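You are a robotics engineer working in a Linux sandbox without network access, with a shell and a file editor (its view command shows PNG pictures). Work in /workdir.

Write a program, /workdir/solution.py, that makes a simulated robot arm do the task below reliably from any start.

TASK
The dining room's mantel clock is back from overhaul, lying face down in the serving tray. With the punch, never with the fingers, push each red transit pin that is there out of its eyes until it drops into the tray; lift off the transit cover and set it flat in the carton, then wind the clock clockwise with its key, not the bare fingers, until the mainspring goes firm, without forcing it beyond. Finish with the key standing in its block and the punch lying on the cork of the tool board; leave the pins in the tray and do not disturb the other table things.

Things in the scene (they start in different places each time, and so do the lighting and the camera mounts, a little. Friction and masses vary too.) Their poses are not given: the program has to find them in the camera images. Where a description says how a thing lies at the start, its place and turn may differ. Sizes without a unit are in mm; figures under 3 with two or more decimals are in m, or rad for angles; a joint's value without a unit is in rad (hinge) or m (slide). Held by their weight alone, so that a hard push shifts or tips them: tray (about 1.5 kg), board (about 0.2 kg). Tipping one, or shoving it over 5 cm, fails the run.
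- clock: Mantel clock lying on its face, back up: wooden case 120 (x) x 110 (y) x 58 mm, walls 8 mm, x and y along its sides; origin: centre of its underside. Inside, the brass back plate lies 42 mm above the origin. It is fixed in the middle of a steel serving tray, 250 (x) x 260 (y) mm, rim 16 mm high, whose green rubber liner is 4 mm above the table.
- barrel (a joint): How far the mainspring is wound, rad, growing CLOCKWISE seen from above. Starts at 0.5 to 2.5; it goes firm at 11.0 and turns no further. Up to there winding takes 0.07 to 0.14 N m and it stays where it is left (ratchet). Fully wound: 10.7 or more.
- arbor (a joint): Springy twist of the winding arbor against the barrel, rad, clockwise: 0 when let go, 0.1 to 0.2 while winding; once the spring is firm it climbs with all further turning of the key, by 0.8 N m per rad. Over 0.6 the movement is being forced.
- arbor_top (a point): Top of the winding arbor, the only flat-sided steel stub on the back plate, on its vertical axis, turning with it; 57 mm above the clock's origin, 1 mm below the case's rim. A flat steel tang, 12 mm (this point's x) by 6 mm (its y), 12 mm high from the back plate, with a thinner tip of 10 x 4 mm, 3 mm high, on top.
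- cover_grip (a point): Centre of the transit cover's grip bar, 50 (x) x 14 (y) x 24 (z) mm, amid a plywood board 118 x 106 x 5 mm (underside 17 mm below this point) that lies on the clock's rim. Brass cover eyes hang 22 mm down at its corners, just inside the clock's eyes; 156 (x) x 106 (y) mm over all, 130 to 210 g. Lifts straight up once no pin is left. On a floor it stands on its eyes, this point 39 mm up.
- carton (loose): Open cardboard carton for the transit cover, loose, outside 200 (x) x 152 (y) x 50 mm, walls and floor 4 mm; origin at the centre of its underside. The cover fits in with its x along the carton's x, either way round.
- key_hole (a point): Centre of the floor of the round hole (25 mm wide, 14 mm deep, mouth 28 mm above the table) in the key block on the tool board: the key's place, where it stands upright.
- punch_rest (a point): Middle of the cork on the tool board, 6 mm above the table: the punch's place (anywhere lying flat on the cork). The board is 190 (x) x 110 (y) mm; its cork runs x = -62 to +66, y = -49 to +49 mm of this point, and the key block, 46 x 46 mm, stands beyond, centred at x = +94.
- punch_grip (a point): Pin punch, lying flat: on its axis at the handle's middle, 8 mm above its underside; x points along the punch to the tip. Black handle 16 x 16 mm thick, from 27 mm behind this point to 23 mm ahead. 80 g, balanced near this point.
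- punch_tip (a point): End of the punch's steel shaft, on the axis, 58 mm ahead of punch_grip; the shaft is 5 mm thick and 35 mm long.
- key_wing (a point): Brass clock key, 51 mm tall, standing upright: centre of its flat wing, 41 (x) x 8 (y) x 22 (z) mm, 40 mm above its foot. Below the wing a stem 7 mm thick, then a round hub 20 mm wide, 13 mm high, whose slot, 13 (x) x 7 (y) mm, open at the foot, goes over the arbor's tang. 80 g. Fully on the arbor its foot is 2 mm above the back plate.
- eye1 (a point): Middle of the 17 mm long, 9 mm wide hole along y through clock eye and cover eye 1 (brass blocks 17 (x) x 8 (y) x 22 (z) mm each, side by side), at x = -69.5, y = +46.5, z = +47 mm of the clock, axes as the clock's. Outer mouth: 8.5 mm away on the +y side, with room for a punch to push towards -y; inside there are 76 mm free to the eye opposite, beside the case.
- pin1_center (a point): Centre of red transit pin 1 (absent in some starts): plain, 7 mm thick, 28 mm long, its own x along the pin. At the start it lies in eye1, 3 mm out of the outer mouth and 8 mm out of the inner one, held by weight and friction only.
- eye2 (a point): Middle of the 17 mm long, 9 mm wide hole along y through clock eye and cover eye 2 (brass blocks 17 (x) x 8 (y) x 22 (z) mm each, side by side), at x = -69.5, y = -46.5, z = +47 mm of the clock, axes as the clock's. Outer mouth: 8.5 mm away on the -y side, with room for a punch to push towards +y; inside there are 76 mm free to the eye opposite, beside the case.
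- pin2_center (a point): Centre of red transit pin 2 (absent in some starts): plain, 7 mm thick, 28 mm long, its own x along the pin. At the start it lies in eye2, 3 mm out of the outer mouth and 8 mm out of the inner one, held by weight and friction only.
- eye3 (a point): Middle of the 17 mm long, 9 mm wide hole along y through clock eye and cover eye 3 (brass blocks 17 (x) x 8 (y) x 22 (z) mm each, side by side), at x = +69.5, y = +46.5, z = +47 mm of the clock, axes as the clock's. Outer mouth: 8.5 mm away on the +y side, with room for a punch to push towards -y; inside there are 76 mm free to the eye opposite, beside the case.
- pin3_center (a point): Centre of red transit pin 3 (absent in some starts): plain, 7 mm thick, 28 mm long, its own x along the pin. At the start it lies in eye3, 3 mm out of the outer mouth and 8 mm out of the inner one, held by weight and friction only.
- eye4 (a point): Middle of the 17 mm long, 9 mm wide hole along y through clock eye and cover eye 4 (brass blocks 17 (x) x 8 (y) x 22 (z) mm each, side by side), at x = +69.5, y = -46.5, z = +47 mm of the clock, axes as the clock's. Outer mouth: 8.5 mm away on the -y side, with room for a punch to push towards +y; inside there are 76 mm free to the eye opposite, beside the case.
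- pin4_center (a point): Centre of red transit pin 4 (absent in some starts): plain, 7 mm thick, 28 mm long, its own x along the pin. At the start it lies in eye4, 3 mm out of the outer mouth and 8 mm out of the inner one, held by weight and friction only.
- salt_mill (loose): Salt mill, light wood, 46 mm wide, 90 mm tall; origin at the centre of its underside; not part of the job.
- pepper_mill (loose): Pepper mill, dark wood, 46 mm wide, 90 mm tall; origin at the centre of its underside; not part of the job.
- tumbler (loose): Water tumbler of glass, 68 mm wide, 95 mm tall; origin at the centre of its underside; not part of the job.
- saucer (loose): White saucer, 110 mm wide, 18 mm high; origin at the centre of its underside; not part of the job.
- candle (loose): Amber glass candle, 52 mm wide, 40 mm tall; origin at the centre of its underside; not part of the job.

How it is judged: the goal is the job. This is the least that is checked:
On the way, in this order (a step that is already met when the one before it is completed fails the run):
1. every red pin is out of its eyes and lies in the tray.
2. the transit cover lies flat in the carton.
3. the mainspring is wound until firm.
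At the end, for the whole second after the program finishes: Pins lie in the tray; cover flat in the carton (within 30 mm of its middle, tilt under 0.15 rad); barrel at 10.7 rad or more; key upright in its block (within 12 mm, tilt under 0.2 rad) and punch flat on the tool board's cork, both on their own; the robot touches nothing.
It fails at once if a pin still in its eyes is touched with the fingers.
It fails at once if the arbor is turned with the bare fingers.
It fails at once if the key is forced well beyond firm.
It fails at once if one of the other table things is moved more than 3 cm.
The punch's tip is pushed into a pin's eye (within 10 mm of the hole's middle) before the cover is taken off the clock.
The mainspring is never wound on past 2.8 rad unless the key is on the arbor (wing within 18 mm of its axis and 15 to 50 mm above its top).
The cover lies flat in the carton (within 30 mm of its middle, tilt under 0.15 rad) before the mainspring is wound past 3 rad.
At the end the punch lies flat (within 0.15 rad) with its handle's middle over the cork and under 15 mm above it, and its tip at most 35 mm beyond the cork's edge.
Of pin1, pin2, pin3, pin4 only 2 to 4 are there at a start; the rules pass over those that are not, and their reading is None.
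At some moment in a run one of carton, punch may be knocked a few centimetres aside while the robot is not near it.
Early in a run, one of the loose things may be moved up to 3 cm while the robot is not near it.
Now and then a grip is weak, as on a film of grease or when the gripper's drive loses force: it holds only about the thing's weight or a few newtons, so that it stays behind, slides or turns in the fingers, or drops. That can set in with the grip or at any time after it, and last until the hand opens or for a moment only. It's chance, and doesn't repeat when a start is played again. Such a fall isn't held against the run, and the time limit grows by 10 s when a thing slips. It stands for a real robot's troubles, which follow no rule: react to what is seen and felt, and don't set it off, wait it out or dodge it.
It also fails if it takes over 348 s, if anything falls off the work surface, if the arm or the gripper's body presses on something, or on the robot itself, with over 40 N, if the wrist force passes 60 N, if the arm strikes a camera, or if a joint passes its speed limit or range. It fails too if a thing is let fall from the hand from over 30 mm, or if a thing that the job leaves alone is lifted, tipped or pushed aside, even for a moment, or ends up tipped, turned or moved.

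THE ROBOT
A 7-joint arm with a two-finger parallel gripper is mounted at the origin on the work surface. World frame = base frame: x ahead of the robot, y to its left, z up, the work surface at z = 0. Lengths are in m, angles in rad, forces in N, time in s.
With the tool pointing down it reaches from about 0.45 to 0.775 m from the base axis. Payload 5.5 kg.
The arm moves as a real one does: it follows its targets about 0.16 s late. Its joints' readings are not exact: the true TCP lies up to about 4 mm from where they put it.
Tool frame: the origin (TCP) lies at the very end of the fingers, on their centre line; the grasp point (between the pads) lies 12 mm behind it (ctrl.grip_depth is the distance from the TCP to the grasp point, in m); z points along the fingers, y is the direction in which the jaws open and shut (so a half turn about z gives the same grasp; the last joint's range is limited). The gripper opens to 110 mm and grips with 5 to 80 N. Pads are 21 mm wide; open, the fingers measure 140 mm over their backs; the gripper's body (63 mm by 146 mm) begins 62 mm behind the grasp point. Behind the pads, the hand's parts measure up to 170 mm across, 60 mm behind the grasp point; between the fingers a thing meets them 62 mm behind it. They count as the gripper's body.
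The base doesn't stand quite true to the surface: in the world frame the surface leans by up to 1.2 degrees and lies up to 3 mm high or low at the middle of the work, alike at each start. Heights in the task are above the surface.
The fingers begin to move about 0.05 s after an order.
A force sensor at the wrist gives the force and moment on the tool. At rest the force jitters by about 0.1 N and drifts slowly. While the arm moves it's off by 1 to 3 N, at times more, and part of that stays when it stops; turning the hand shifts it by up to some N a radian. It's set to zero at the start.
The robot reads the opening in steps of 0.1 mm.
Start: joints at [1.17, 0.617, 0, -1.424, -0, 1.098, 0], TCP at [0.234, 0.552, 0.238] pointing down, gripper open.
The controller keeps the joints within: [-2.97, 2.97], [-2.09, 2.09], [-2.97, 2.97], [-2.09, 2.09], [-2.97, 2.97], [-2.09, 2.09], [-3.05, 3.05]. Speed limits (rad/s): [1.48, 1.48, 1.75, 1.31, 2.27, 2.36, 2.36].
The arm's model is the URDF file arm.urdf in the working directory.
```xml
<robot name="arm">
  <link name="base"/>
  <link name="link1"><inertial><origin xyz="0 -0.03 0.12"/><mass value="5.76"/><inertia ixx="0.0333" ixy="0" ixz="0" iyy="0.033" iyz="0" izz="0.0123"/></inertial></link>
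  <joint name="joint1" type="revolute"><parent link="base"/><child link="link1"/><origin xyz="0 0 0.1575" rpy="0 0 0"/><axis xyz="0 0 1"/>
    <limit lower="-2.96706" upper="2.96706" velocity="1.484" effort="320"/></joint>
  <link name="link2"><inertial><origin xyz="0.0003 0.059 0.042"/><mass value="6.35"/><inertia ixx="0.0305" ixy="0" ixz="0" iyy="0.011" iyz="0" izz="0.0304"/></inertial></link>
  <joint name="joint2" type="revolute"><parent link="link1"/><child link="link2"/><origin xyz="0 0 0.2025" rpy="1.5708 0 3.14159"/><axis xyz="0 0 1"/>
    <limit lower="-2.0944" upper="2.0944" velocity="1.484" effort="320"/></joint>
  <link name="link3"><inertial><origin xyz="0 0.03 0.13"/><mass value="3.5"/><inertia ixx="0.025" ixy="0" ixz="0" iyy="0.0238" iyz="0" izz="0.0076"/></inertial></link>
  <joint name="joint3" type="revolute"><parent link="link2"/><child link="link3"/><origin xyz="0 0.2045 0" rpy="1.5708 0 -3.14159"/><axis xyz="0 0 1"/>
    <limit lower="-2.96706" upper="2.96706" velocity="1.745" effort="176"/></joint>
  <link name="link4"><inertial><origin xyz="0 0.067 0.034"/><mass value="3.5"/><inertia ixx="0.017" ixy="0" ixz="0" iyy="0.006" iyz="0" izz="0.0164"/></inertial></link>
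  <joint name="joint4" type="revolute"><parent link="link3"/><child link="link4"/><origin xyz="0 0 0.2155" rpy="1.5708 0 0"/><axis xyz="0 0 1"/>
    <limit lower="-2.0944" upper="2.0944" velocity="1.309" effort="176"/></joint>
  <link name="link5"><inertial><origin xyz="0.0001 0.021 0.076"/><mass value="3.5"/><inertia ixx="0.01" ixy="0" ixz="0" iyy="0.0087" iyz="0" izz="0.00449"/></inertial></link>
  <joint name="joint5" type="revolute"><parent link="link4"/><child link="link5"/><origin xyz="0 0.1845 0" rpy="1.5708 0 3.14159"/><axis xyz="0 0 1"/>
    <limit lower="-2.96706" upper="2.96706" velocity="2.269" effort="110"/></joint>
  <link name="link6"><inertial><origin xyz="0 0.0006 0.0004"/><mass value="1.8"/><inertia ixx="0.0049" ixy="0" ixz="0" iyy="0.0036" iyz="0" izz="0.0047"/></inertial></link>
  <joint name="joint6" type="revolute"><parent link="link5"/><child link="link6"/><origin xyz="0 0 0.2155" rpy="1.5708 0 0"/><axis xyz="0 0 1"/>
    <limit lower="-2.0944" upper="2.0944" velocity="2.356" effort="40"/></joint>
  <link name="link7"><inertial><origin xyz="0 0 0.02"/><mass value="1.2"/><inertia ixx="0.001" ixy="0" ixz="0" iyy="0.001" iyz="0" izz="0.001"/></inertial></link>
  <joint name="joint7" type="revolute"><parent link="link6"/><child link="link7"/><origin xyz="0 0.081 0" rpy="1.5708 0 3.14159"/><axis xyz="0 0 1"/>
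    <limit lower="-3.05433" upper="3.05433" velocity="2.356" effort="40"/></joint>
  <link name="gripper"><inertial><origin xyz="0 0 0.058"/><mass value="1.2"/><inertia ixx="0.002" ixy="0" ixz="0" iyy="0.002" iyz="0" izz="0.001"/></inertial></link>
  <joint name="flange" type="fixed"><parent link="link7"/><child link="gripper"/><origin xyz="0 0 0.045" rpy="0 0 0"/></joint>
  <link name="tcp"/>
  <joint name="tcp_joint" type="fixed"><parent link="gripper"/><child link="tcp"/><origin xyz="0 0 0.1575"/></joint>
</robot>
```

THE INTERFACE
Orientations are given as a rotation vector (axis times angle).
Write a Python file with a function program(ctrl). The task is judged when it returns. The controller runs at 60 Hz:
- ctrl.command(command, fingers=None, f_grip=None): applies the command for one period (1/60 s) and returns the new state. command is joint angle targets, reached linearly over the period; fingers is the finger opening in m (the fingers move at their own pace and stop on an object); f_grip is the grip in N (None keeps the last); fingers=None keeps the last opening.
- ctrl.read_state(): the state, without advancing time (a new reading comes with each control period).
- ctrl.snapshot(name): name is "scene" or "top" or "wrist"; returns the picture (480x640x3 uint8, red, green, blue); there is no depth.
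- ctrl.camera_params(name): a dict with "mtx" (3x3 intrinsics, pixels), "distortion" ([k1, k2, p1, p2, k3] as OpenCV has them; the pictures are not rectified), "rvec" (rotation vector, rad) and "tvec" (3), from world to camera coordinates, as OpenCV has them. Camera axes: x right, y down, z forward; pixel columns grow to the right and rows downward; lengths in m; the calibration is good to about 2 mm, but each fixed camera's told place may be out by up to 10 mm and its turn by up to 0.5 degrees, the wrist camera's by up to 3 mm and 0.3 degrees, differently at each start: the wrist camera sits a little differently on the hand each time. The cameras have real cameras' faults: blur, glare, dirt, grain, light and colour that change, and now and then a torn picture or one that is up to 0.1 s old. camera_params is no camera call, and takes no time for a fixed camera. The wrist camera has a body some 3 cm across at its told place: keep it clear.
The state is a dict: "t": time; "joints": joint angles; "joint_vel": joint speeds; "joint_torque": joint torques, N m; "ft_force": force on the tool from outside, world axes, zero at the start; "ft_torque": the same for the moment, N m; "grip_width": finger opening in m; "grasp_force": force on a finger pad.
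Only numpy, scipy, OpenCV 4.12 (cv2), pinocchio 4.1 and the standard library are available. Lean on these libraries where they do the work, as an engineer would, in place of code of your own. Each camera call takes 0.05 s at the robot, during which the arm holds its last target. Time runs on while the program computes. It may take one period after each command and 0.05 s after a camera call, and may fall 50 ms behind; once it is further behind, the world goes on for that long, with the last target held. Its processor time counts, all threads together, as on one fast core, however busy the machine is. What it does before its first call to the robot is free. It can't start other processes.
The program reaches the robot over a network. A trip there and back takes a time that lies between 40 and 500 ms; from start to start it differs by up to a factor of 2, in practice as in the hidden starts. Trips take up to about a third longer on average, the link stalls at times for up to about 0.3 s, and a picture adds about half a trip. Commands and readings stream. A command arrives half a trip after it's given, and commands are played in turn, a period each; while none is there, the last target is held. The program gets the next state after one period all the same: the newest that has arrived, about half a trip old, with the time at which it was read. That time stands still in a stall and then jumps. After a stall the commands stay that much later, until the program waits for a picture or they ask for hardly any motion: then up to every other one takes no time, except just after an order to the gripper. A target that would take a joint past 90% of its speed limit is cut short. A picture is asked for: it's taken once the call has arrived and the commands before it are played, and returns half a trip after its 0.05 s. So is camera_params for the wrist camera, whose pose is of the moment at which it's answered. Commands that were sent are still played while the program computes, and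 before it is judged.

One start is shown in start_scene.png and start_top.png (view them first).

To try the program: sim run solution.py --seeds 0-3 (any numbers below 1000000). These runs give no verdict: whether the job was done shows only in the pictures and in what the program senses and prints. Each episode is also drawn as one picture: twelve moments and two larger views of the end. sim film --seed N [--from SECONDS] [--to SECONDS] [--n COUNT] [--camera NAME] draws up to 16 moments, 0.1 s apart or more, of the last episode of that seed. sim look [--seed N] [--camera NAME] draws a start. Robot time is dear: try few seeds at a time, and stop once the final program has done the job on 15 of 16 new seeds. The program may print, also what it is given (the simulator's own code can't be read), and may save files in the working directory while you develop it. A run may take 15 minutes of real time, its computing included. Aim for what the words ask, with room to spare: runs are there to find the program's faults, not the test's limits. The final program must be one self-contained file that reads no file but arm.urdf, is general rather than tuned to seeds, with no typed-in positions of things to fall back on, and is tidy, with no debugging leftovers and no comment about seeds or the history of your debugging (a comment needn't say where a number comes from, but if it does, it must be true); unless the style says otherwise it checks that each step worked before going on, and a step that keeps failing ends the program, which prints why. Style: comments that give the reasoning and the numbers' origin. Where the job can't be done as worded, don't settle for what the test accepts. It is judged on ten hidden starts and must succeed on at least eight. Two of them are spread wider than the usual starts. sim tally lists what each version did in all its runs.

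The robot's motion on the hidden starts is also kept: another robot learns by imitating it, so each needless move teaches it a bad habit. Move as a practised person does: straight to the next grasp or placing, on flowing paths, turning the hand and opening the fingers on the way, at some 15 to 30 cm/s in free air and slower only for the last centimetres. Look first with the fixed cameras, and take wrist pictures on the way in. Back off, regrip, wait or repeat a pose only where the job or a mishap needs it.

View /workdir/start_scene.png

View /workdir/start_top.png

```bash
cd /workdir; ls -la; sim --help; sim run --help; sim film --help; sim look --help; nproc; free -g; python3 -V; python3 -c "import matplotlib"
```

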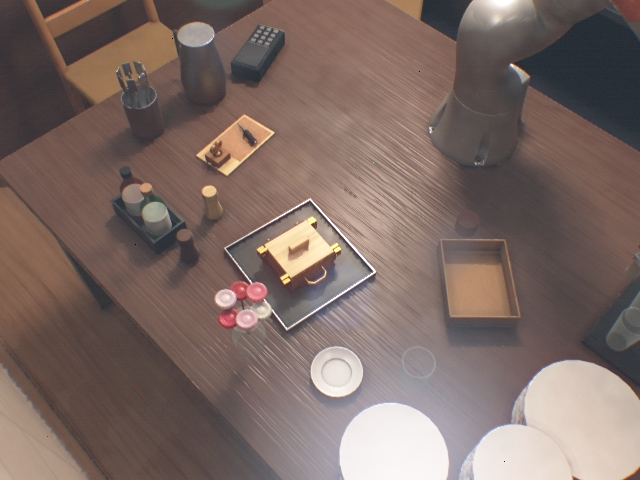

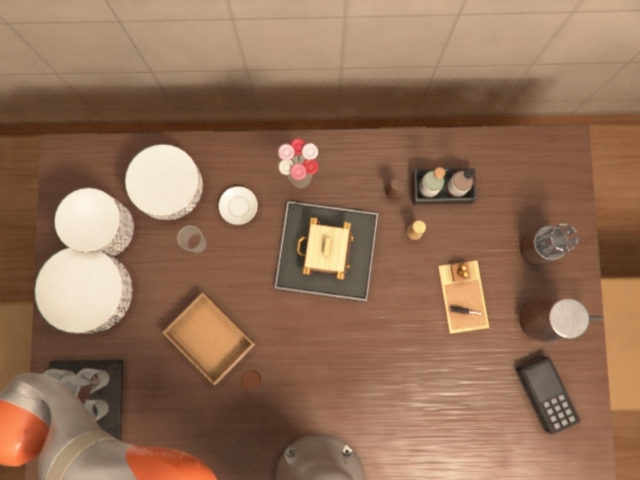

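```text
total 800
drwxr-xr-x  3 agent agent   4096 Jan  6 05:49 .
drwxr-xr-x 23 root  root    4096 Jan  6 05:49 ..
-rw-r--r--  1 agent agent   3287 Jan  1  1970 arm.urdf
drwxr-xr-x  2 agent agent   4096 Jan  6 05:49 pics
-rw-r--r--  1 agent agent 428033 Jan  1  1970 start_scene.png
-rw-r--r--  1 agent agent 372115 Jan  1  1970 start_top.png
usage: sim [-h] {run,look,film,tally} ...

positional arguments:
  {run,look,film,tally}

options:
  -h, --help            show this help message and exit
usage: sim run [-h] [--seeds SEEDS] [--film] program

positional arguments:
  program

options:
  -h, --help     show this help message and exit
  --seeds SEEDS
  --film
usage: sim film [-h] [--seed SEED] [--from START] [--to STOP] [--n N]
                [--camera CAMERA]

options:
  -h, --help       show this help message and exit
  --seed SEED
  --from START
  --to STOP
  --n N
  --camera CAMERA
usage: sim look [-h] [--seed SEED] [--camera CAMERA]

options:
  -h, --help       show this help message and exit
  --seed SEED
  --camera CAMERA
4
               total        used        free      shared  buff/cache   available
Mem:               7           0           6           0           0           7
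Swap:              0           0           0
Python 3.13.15
Traceback (most recent call last):
  File "<string>", line 1, in <module>
    import matplotlib
ModuleNotFoundError: No module named 'matplotlib'
```

```bash
cd /workdir; for s in 0 1 2 3; do sim look --seed $s; done; sim look --seed 0 --camera wrist; sim look --seed 0 --camera top; ls pics; sim tally
```

```text
picture: /workdir/pics/look_1.png
picture: /workdir/pics/look_2.png
picture: /workdir/pics/look_3.png
picture: /workdir/pics/look_4.png
picture: /workdir/pics/look_5.png
picture: /workdir/pics/look_6.png
look_1.png
look_2.png
look_3.png
look_4.png
look_5.png
look_6.png
no runs yet
```

View /workdir/pics/look_1.png

View /workdir/pics/look_2.png

View /workdir/pics/look_5.png

View /workdir/pics/look_6.png

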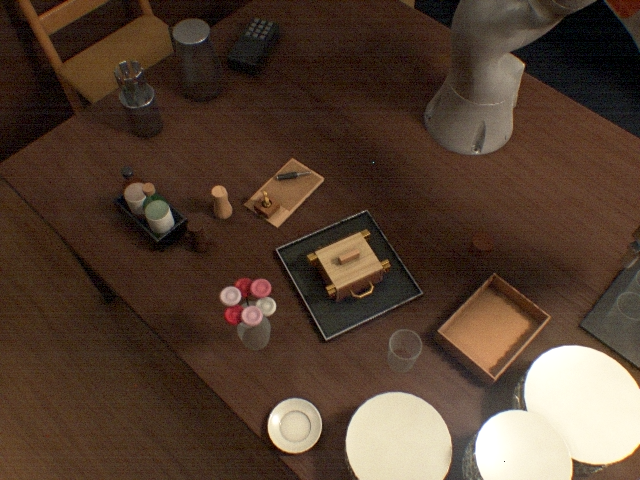

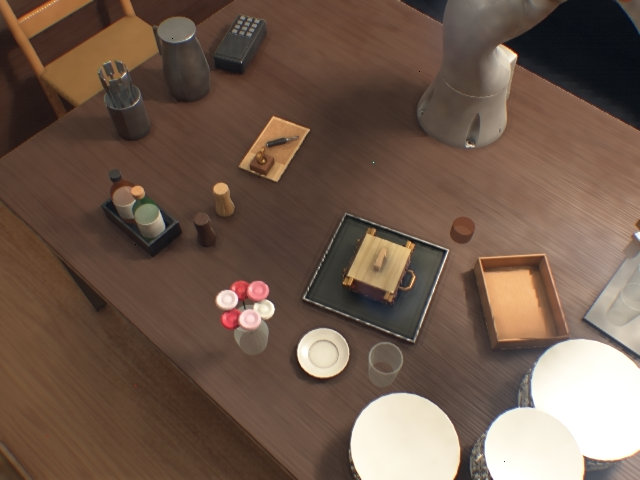

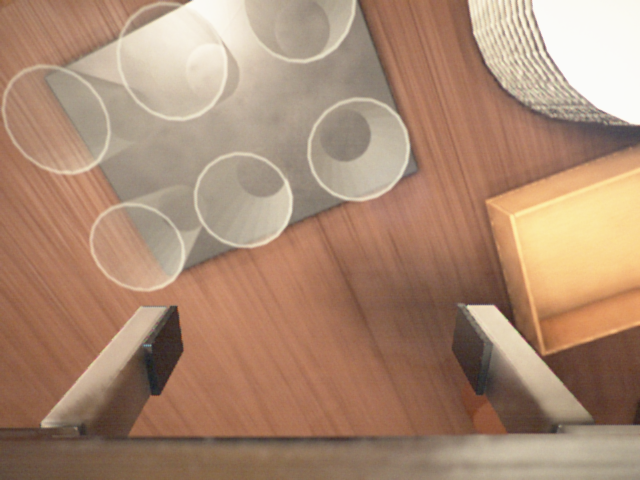

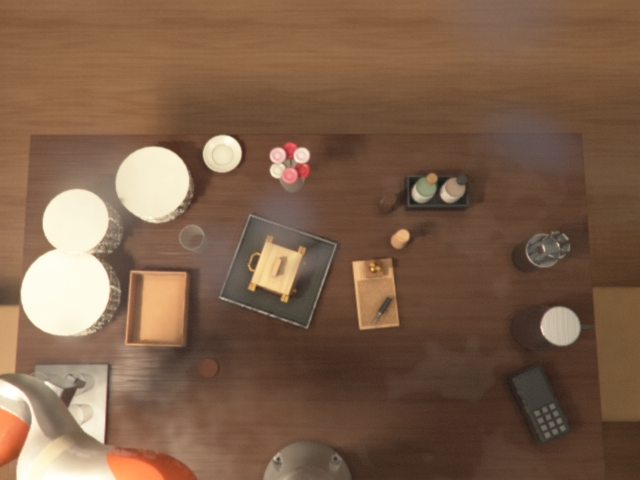

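```bash
mkdir -p /workdir/dev/data; cd /workdir; cat > dev/probe0.py <<'E'
import numpy as np, cv2, pickle, time, os
def program(ctrl):
    s=ctrl.read_state(); print(s); print(ctrl.grip_depth, [a for a in dir(ctrl) if not a.startswith('__')])
    d={}
    for c in ('top','scene','wrist'):
        t=ctrl.read_state()['t']
        im=ctrl.snapshot(c); t1=ctrl.read_state()['t']
        p=ctrl.camera_params(c); t2=ctrl.read_state()['t']
        print(c,t,t1,t2,p)
        d[c]=(im,p)
    d['s']=ctrl.read_state()
    d['top2']=[ctrl.snapshot('top') for i in range(2)]
    n=len(os.listdir('/workdir/dev/data'))
    pickle.dump(d,open('/workdir/dev/data/p0_%d_%d.pkl'%(n,int(abs(d['top'][1]['tvec'][0])*1e6)),'wb'))
E
time sim run dev/probe0.py --seeds 0-1; ls dev/data pics
```

```text
seed 0: ran (2.49 s)
  peaks (forces smoothed over 0.04 s; joint_speed as a share of its limit): {'wrist_N': 0.04, 'joint_speed': 0.0}
  printed:
    {'t': 0.0, 'joints': array([ 1.16996924e+00,  6.17282971e-01,  5.89151757e-05, -1.42438786e+00,
           -1.62789292e-07,  1.09822055e+00,  5.81444396e-05]), 'joint_vel': array([-5.62003961e-04, -3.68441855e-04, -6.50247796e-04, -4.85115861e-05,
            3.54795247e-04,  1.17806632e-03,  1.19399899e-05]), 'joint_torque': array([-8.80875266e-01, -6.07052581e+01, -9.62861919e-01,  2.44697392e+01,
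           -6.71651011e-01,  5.05805198e-02,  3.88563715e-03]), 'ft_force': array([0., 0., 0.]), 'ft_torque': array([-0.00178847, -0.00115685, -0.00269015]), 'grasp_force': 0.0, 'grip_width': 0.110476}
    0.0125 ['IKError', 'camera_params', 'command', 'grip_depth', 'read_state', 'snapshot']
    top 0.0 0.1583 0.1583 {'mtx': array([[591.86666667,   0.        , 314.03333333],
           [  0.        , 591.86666667, 263.1       ],
           [  0.        ,   0.        ,   1.        ]]), 'distortion': array([0.0107, 0.    , 0.    , 0.    , 0.    ]), 'rvec': array([ 2.13514288, -2.15933144,  0.12322385]), 'tvec': array([-0.01372998,  0.60517072,  1.58865736])}
    scene 0.1583 0.3833 0.3833 {'mtx': array([[616.66666667,   0.        , 319.5       ],
           [  0.        , 616.66666667, 239.5       ],
           [  0.        ,   0.        ,   1.        ]]), 'distortion': array([0., 0., 0., 0., 0.]), 'rvec': array([ 1.10706243,  2.58746043, -0.70737677]), 'tvec': array([ 0.39589874, -0.31677439,  1.70294053])}
    wrist 0.3833 0.5833 0.7083 {'mtx': array([[393.47,   0.  , 317.61],
           [  0.  , 392.87, 236.28],
           [  0.  ,   0.  ,   1.  ]]), 'distortion': array([-0.05395,  0.05936, -0.00029,  0.0005 , -0.01968]), 'rvec': array([-2.75959172,  0.56062458,  0.09355702]), 'tvec': array([-0.00136407,  0.52567679,  0.57785899])}
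seed 1: ran (2.82 s)
  peaks (forces smoothed over 0.04 s; joint_speed as a share of its limit): {'wrist_N': 0.04, 'joint_speed': 0.0}
  printed:
    {'t': 0.0, 'joints': array([ 1.17000651e+00,  6.17317128e-01,  6.93685125e-06, -1.42442496e+00,
            1.03659324e-05,  1.09831913e+00, -1.55252688e-05]), 'joint_vel': array([-0.00046837, -0.00013065,  0.00057138,  0.00050542,  0.00043517,
            0.00069204,  0.00019538]), 'joint_torque': array([-8.80312977e-01, -6.07010742e+01, -9.60850535e-01,  2.44747198e+01,
           -6.67923990e-01,  5.21874548e-02,  3.82012754e-03]), 'ft_force': array([0., 0., 0.]), 'ft_torque': array([ 0.00265466, -0.00607375,  0.00179698]), 'grasp_force': 0.0, 'grip_width': 0.110476}
    0.0125 ['IKError', 'camera_params', 'command', 'grip_depth', 'read_state', 'snapshot']
    top 0.0 0.1917 0.1917 {'mtx': array([[591.86666667,   0.        , 314.03333333],
           [  0.        , 591.86666667, 263.1       ],
           [  0.        ,   0.        ,   1.        ]]), 'distortion': array([0.0107, 0.    , 0.    , 0.    , 0.    ]), 'rvec': array([ 2.11723109, -2.16348935,  0.12198018]), 'tvec': array([0.01501372, 0.59559181, 1.60564021])}
    scene 0.1917 0.45 0.45 {'mtx': array([[616.66666667,   0.        , 319.5       ],
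           [  0.        , 616.66666667, 239.5       ],
           [  0.        ,   0.        ,   1.        ]]), 'distortion': array([0., 0., 0., 0., 0.]), 'rvec': array([ 1.14769551,  2.56836275, -0.70140664]), 'tvec': array([ 0.38459391, -0.3459066 ,  1.66543403])}
    wrist 0.45 0.75 0.8917 {'mtx': array([[393.47,   0.  , 317.61],
           [  0.  , 392.87, 236.28],
           [  0.  ,   0.  ,   1.  ]]), 'distortion': array([-0.05395,  0.05936, -0.00029,  0.0005 , -0.01968]), 'rvec': array([-2.75959155,  0.5606249 ,  0.09355721]), 'tvec': array([-0.00136613,  0.52567659,  0.57785857])}
2 run
dev/data:
p0_0_13729.pkl
p0_1_15013.pkl

pics:
look_1.png
look_2.png
look_3.png
look_4.png
look_5.png
look_6.png

real	0m5.415s
user	0m0.034s
sys	0m0.004s
```

```bash
cd /workdir; cat > dev/kin.py <<'E'
import numpy as np, pinocchio as pin, cv2
M=pin.buildModelFromUrdf('/workdir/arm.urdf'); D=M.createData(); F=M.getFrameId('tcp')
def fk(q):
    pin.framesForwardKinematics(M,D,np.array(q)); return D.oMf[F].homogeneous.copy()
def camT(p):
    T=np.eye(4); T[:3,:3]=cv2.Rodrigues(np.array(p['rvec']))[0]; T[:3,3]=p['tvec']; return np.linalg.inv(T)
E
cd dev; python3 -c "
from kin import *
import pickle,glob
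np.set_printoptions(precision=4,suppress=True)
for f in sorted(glob.glob('data/p0*')):
    d=pickle.load(open(f,'rb'))
    T=fk(d['s']['joints']); print(T)
    print(np.linalg.inv(T)@camT(d['wrist'][1]))
    print(camT(d['top'][1]));print(camT(d['scene'][1]))
"; cd ..; for s in 4 5 6 7 8 9 10 11 12 13 14 15; do sim look --seed $s --camera top; done
python3 -c "
import cv2,numpy as np
ims=[cv2.imread('pics/look_%d.png'%i)[110:430,80:560] for i in range(7,19)]
cv2.imwrite('dev/m.png',np.vstack([np.hstack(ims[i:i+3]) for i in range(0,12,3)]))"
```

View /workdir/dev/m.png

```text
[[-0.3902 -0.9207  0.0006  0.2341]
 [-0.9207  0.3902  0.0015  0.5525]
 [-0.0016  0.     -1.      0.2375]
 [ 0.      0.      0.      1.    ]]
[[-0.      0.9453  0.3263 -0.0851]
 [-1.     -0.     -0.     -0.0014]
 [-0.     -0.3263  0.9453 -0.1382]
 [ 0.      0.      0.      1.    ]]
[[-0.0102 -0.9915  0.1294  0.3943]
 [-0.9998  0.0122  0.0143 -0.0439]
 [-0.0158 -0.1293 -0.9915  1.6531]
 [ 0.      0.      0.      1.    ]]
[[-0.6845  0.6127 -0.395   1.1378]
 [ 0.7285  0.5959 -0.3379  0.4758]
 [ 0.0284 -0.5191 -0.8543  1.2791]
 [ 0.      0.      0.      1.    ]]
[[-0.3901 -0.9208  0.0006  0.2341]
 [-0.9208  0.3901  0.0015  0.5525]
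 [-0.0016  0.0001 -1.      0.2375]
 [ 0.      0.      0.      1.    ]]
[[ 0.0001  0.9453  0.3263 -0.085 ]
 [-1.      0.0001 -0.     -0.0014]
 [-0.0001 -0.3263  0.9453 -0.1382]
 [ 0.      0.      0.      1.    ]]
[[-0.02   -0.9905  0.1359  0.372 ]
 [-0.9995  0.023   0.0208 -0.0321]
 [-0.0237 -0.1355 -0.9905  1.6714]
 [ 0.      0.      0.      1.    ]]
[[-0.6619  0.6331 -0.4013  1.1419]
 [ 0.7492  0.5758 -0.3274  0.4563]
 [ 0.0238 -0.5174 -0.8554  1.2365]
 [ 0.      0.      0.      1.    ]]
picture: /workdir/pics/look_7.png
picture: /workdir/pics/look_8.png
picture: /workdir/pics/look_9.png
picture: /workdir/pics/look_10.png
picture: /workdir/pics/look_11.png
picture: /workdir/pics/look_12.png
picture: /workdir/pics/look_13.png
picture: /workdir/pics/look_14.png
picture: /workdir/pics/look_15.png
picture: /workdir/pics/look_16.png
picture: /workdir/pics/look_17.png
picture: /workdir/pics/look_18.png
```

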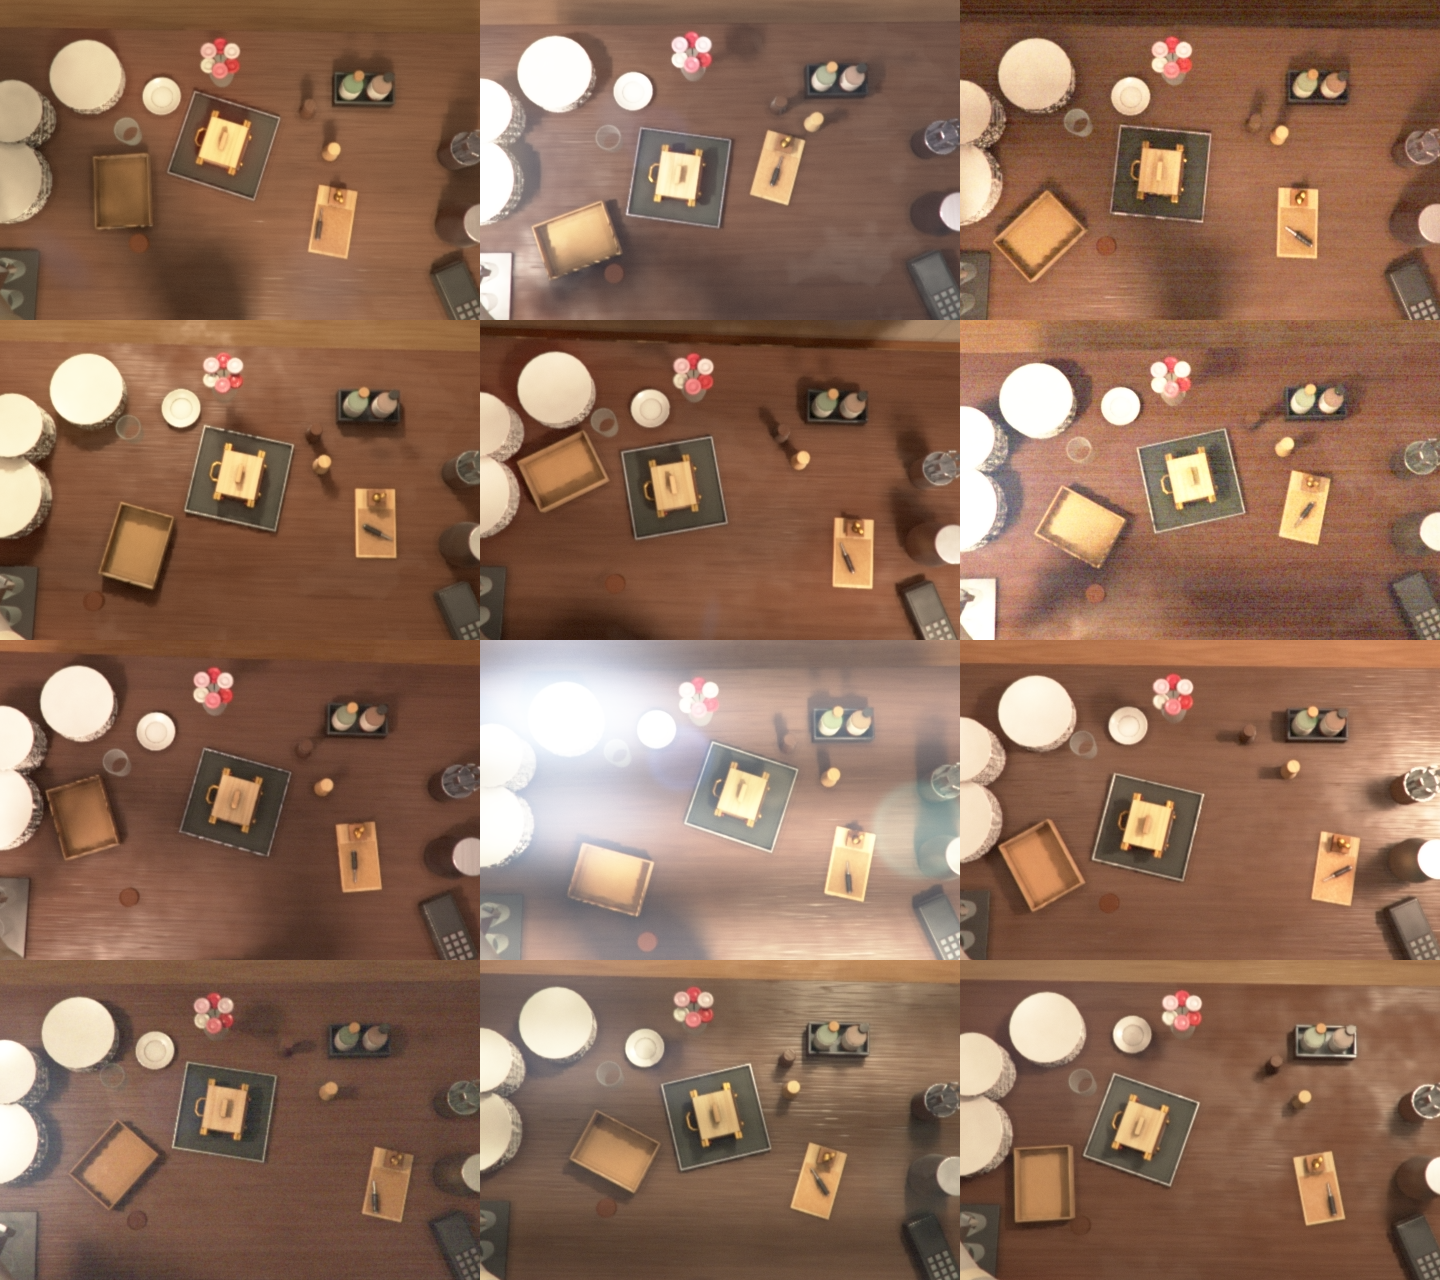

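```bash
cd /workdir/dev; cat > rect.py <<'E'
from kin import *
import pickle,glob
def proj(P,p):
    return cv2.projectPoints(np.asarray(P,float).reshape(-1,3),np.array(p['rvec']),np.array(p['tvec']),p['mtx'],p['distortion'])[0][:,0]
def rect(im,p,z,x0=0.25,x1=0.95,y0=-0.65,y1=0.7,r=0.001):
    X,Y=np.meshgrid(np.arange(x1,x0,-r),np.arange(y1,y0,-r),indexing='ij')
    uv=proj(np.stack([X,Y,X*0+z],-1),p).reshape(X.shape+(2,)).astype('f')
    return cv2.remap(im,uv[...,0],uv[...,1],cv2.INTER_CUBIC)
if __name__=='__main__':
    d=pickle.load(open(sorted(glob.glob('data/p0*'))[1],'rb'))
    cv2.imwrite('m.png',np.vstack([rect(*d['top'],0.01),rect(*d['scene'],0.01)])[...,::-1])
E
python3 rect.py
```

View /workdir/dev/m.png

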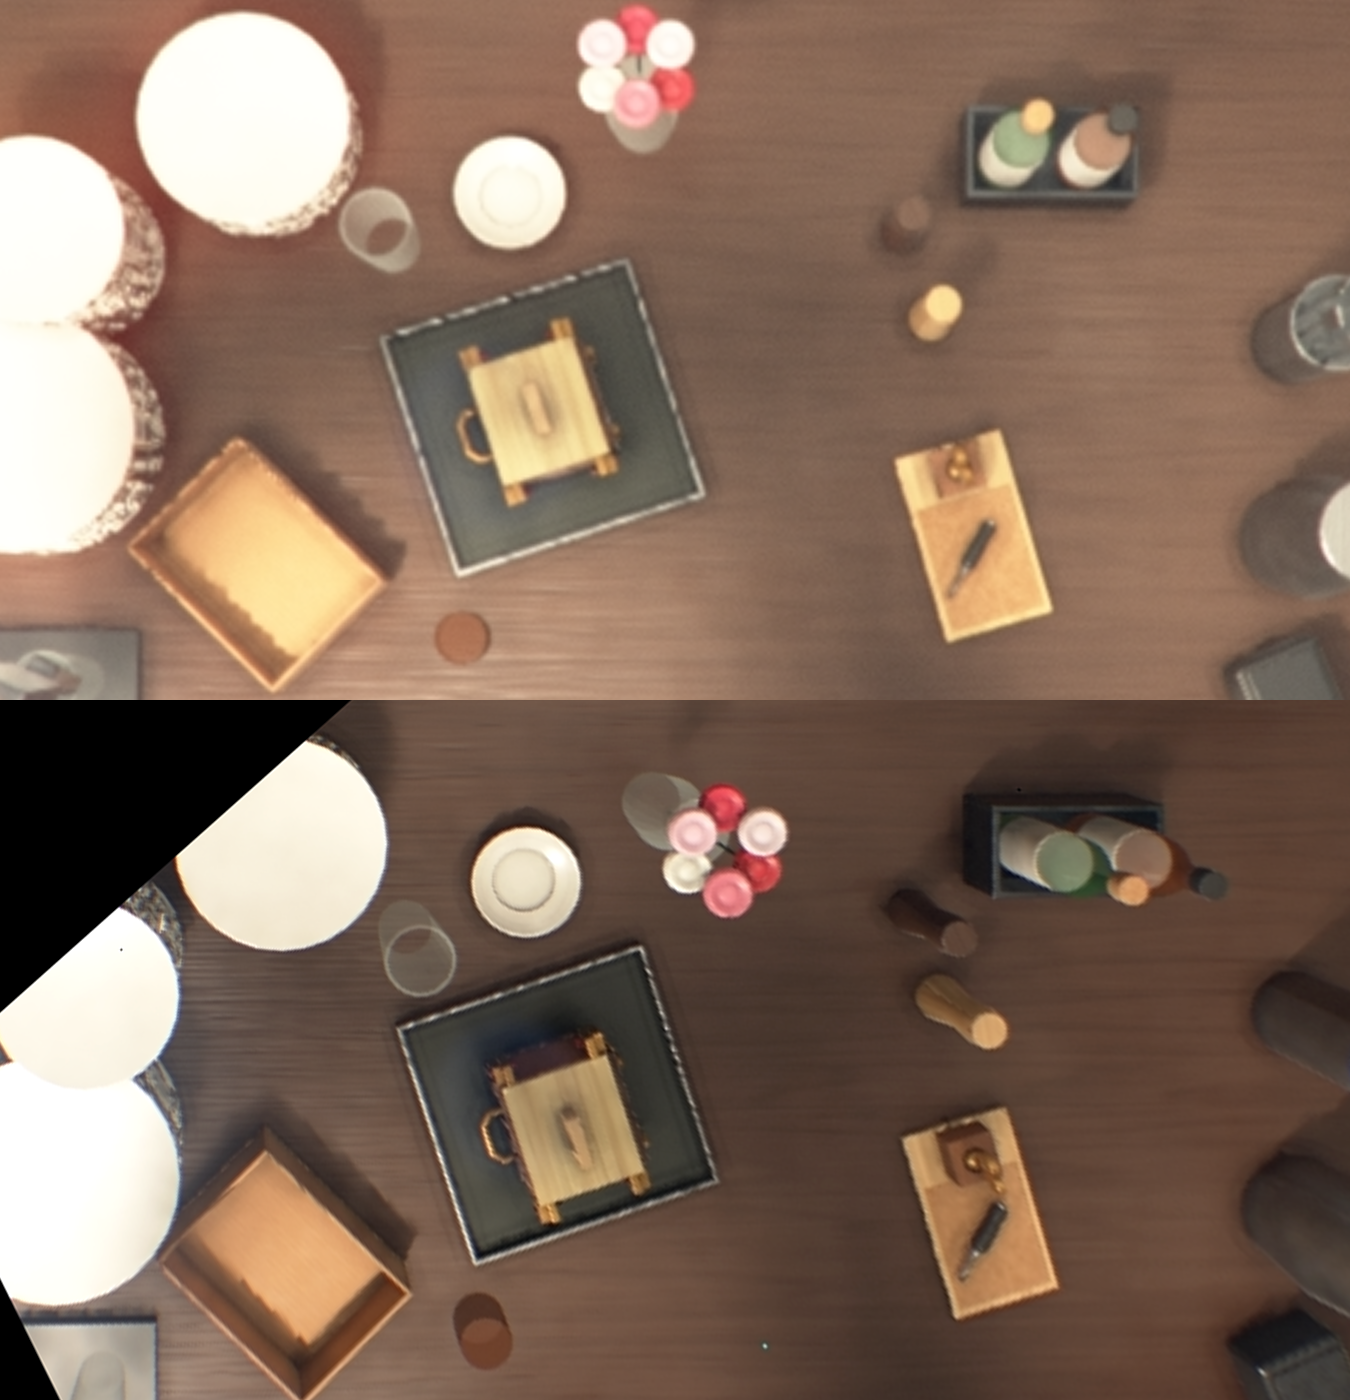

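```bash
cd /workdir/dev; cat > mot0.py <<'E'
import numpy as np, cv2, pinocchio as pin, pickle, os
DT=1/60
M=pin.buildModelFromUrdf('arm.urdf'); D=M.createData(); F=M.getFrameId('tcp')
def fk(q):
    pin.framesForwardKinematics(M,D,np.array(q)); return D.oMf[F].homogeneous.copy()
def rz(a): c,s=np.cos(a),np.sin(a); return np.array([[c,-s,0],[s,c,0],[0,0,1.]])
DOWN=np.diag([-1.,1,-1])
def ik(p,q,q3=0):
    q=q.copy(); R=rz(p[3])@DOWN; idx=[0,1,3,4,5,6]; q[2]=q3
    for _ in range(20):
        J=pin.computeFrameJacobian(M,D,q,F,pin.LOCAL_WORLD_ALIGNED); T=fk(q)
        e=np.r_[p[:3]-T[:3,3],pin.log3(R@T[:3,:3].T)]
        if abs(e).max()<1e-6: break
        q[idx]+=np.linalg.solve(J[:,idx],e)
    return q
class A:
    def __init__(s,c):
        s.c=c; s.s=c.read_state(); s.q=s.s['joints'].copy(); s.p=np.r_[fk(s.q)[:3,3],s.q[0]-s.q[6]]; s.log=[]; s.pics=[]
    def cmd(s,**k):
        s.s=s.c.command(s.q,**k); s.log.append((s.q.copy(),s.s))
    def go(s,p,v=0.2,**k):
        p=np.array(p,float);a=s.p.copy(); T=max(0.4,1.5*np.linalg.norm(p[:3]-a[:3])/v,abs(p[3]-a[3])*1.3)
        n=int(T*60)
        for i in range(1,n+1):
            u=i/n;u=u**3*(10-15*u+6*u*u); x=a+(p-a)*u
            if np.linalg.norm(p[:2]-a[:2])>.15:
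                r=np.hypot(*a[:2])*(1-u)+np.hypot(*p[:2])*u; t=np.arctan2(a[1],a[0])*(1-u)+np.arctan2(p[1],p[0])*u
                x[:2]=r*np.cos(t),r*np.sin(t)
            s.q=ik(x,s.q); s.cmd(**(k if i==1 else {}))
        s.p=p
    def wait(s,t,**k):
        for i in range(int(t*60)): s.cmd(**(k if i==0 else {}))
    def pic(s,name,cam='wrist'):
        s.wait(.4); im=s.c.snapshot(cam); p=s.c.camera_params(cam); s.wait(.1)
        s.pics.append(dict(name=name,im=im,p=p,s=s.s,q=s.q.copy(),cam=cam))
    def save(s,n): pickle.dump((s.pics,s.log),open('/workdir/dev/data/%s.pkl'%n,'wb'))
E
cat mot0.py > probe1.py; cat >> probe1.py <<'E'
def program(ctrl):
    a=A(ctrl)
    a.pic('start')
    a.go([.39,-.28,.15,.26]); a.pic('board_hi')
    a.go([.405,-.283,.07,2.55],fingers=.05); a.pic('punch')
    a.go([.50,-.255,.10,.26]); a.pic('key')
    a.go([.50,-.255,.10,1.8],fingers=.016); a.pic('key2')
    a.go([.50,-.255,.15,1.8])
    c=np.array([.54,.15,0]);R=rz(.305)
    a.go([*(c+R@[0,-.05,.17]),.305+1.571]); a.pic('clock_hi')
    a.go([*(c+R@[.07,-.13,.11]),.305+1.571]); a.pic('p4hi')
    a.go([*(c+R@[.07,-.13,.05]),.305+1.571]); a.pic('p4')
    a.go([*(c+R@[.07,-.13,.15]),.305+1.571])
    a.go([*(c+R@[-.07,.13,.15]),.305-1.571]); a.pic('p1hi')
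    a.go([*(c+R@[-.07,.13,.05]),.305-1.571]); a.pic('p1')
    a.go([*(c+R@[-.07,.13,.15]),.305-1.571])
    a.go([*(c+R@[0,0,.13]),.305],fingers=.11); a.pic('cover')
    a.go([.39,.43,.16,.8]); a.pic('carton')
    a.save('s1')
E
cd ..; time sim run dev/probe1.py --seeds 1; cd dev; cat > show.py <<'E'
import pickle,sys,cv2,numpy as np
def mont(ims,n=3,f='/workdir/dev/m.png'):
    ims=list(ims)
    while len(ims)%n: ims.append(ims[0]*0)
    cv2.imwrite(f,np.vstack([np.hstack(ims[i:i+n]) for i in range(0,len(ims),n)])[...,::-1])
if __name__=='__main__':
    P,L=pickle.load(open(sys.argv[1],'rb'))
    mont([cv2.putText(p['im'].copy(),p['name'],(5,470),0,.7,(0,255,0),2) for p in P])
E
python3 show.py data/s1.pkl
```

View /workdir/dev/m.png

```text
seed 1: ran (42.24 s)
  peaks (forces smoothed over 0.04 s; joint_speed as a share of its limit): {'wrist_N': 3.33, 'joint_speed': 0.7}
seed 1 drawn, picture: /workdir/pics/film_3_1.png
1 run

real	0m43.057s
user	0m0.020s
sys	0m0.010s
```

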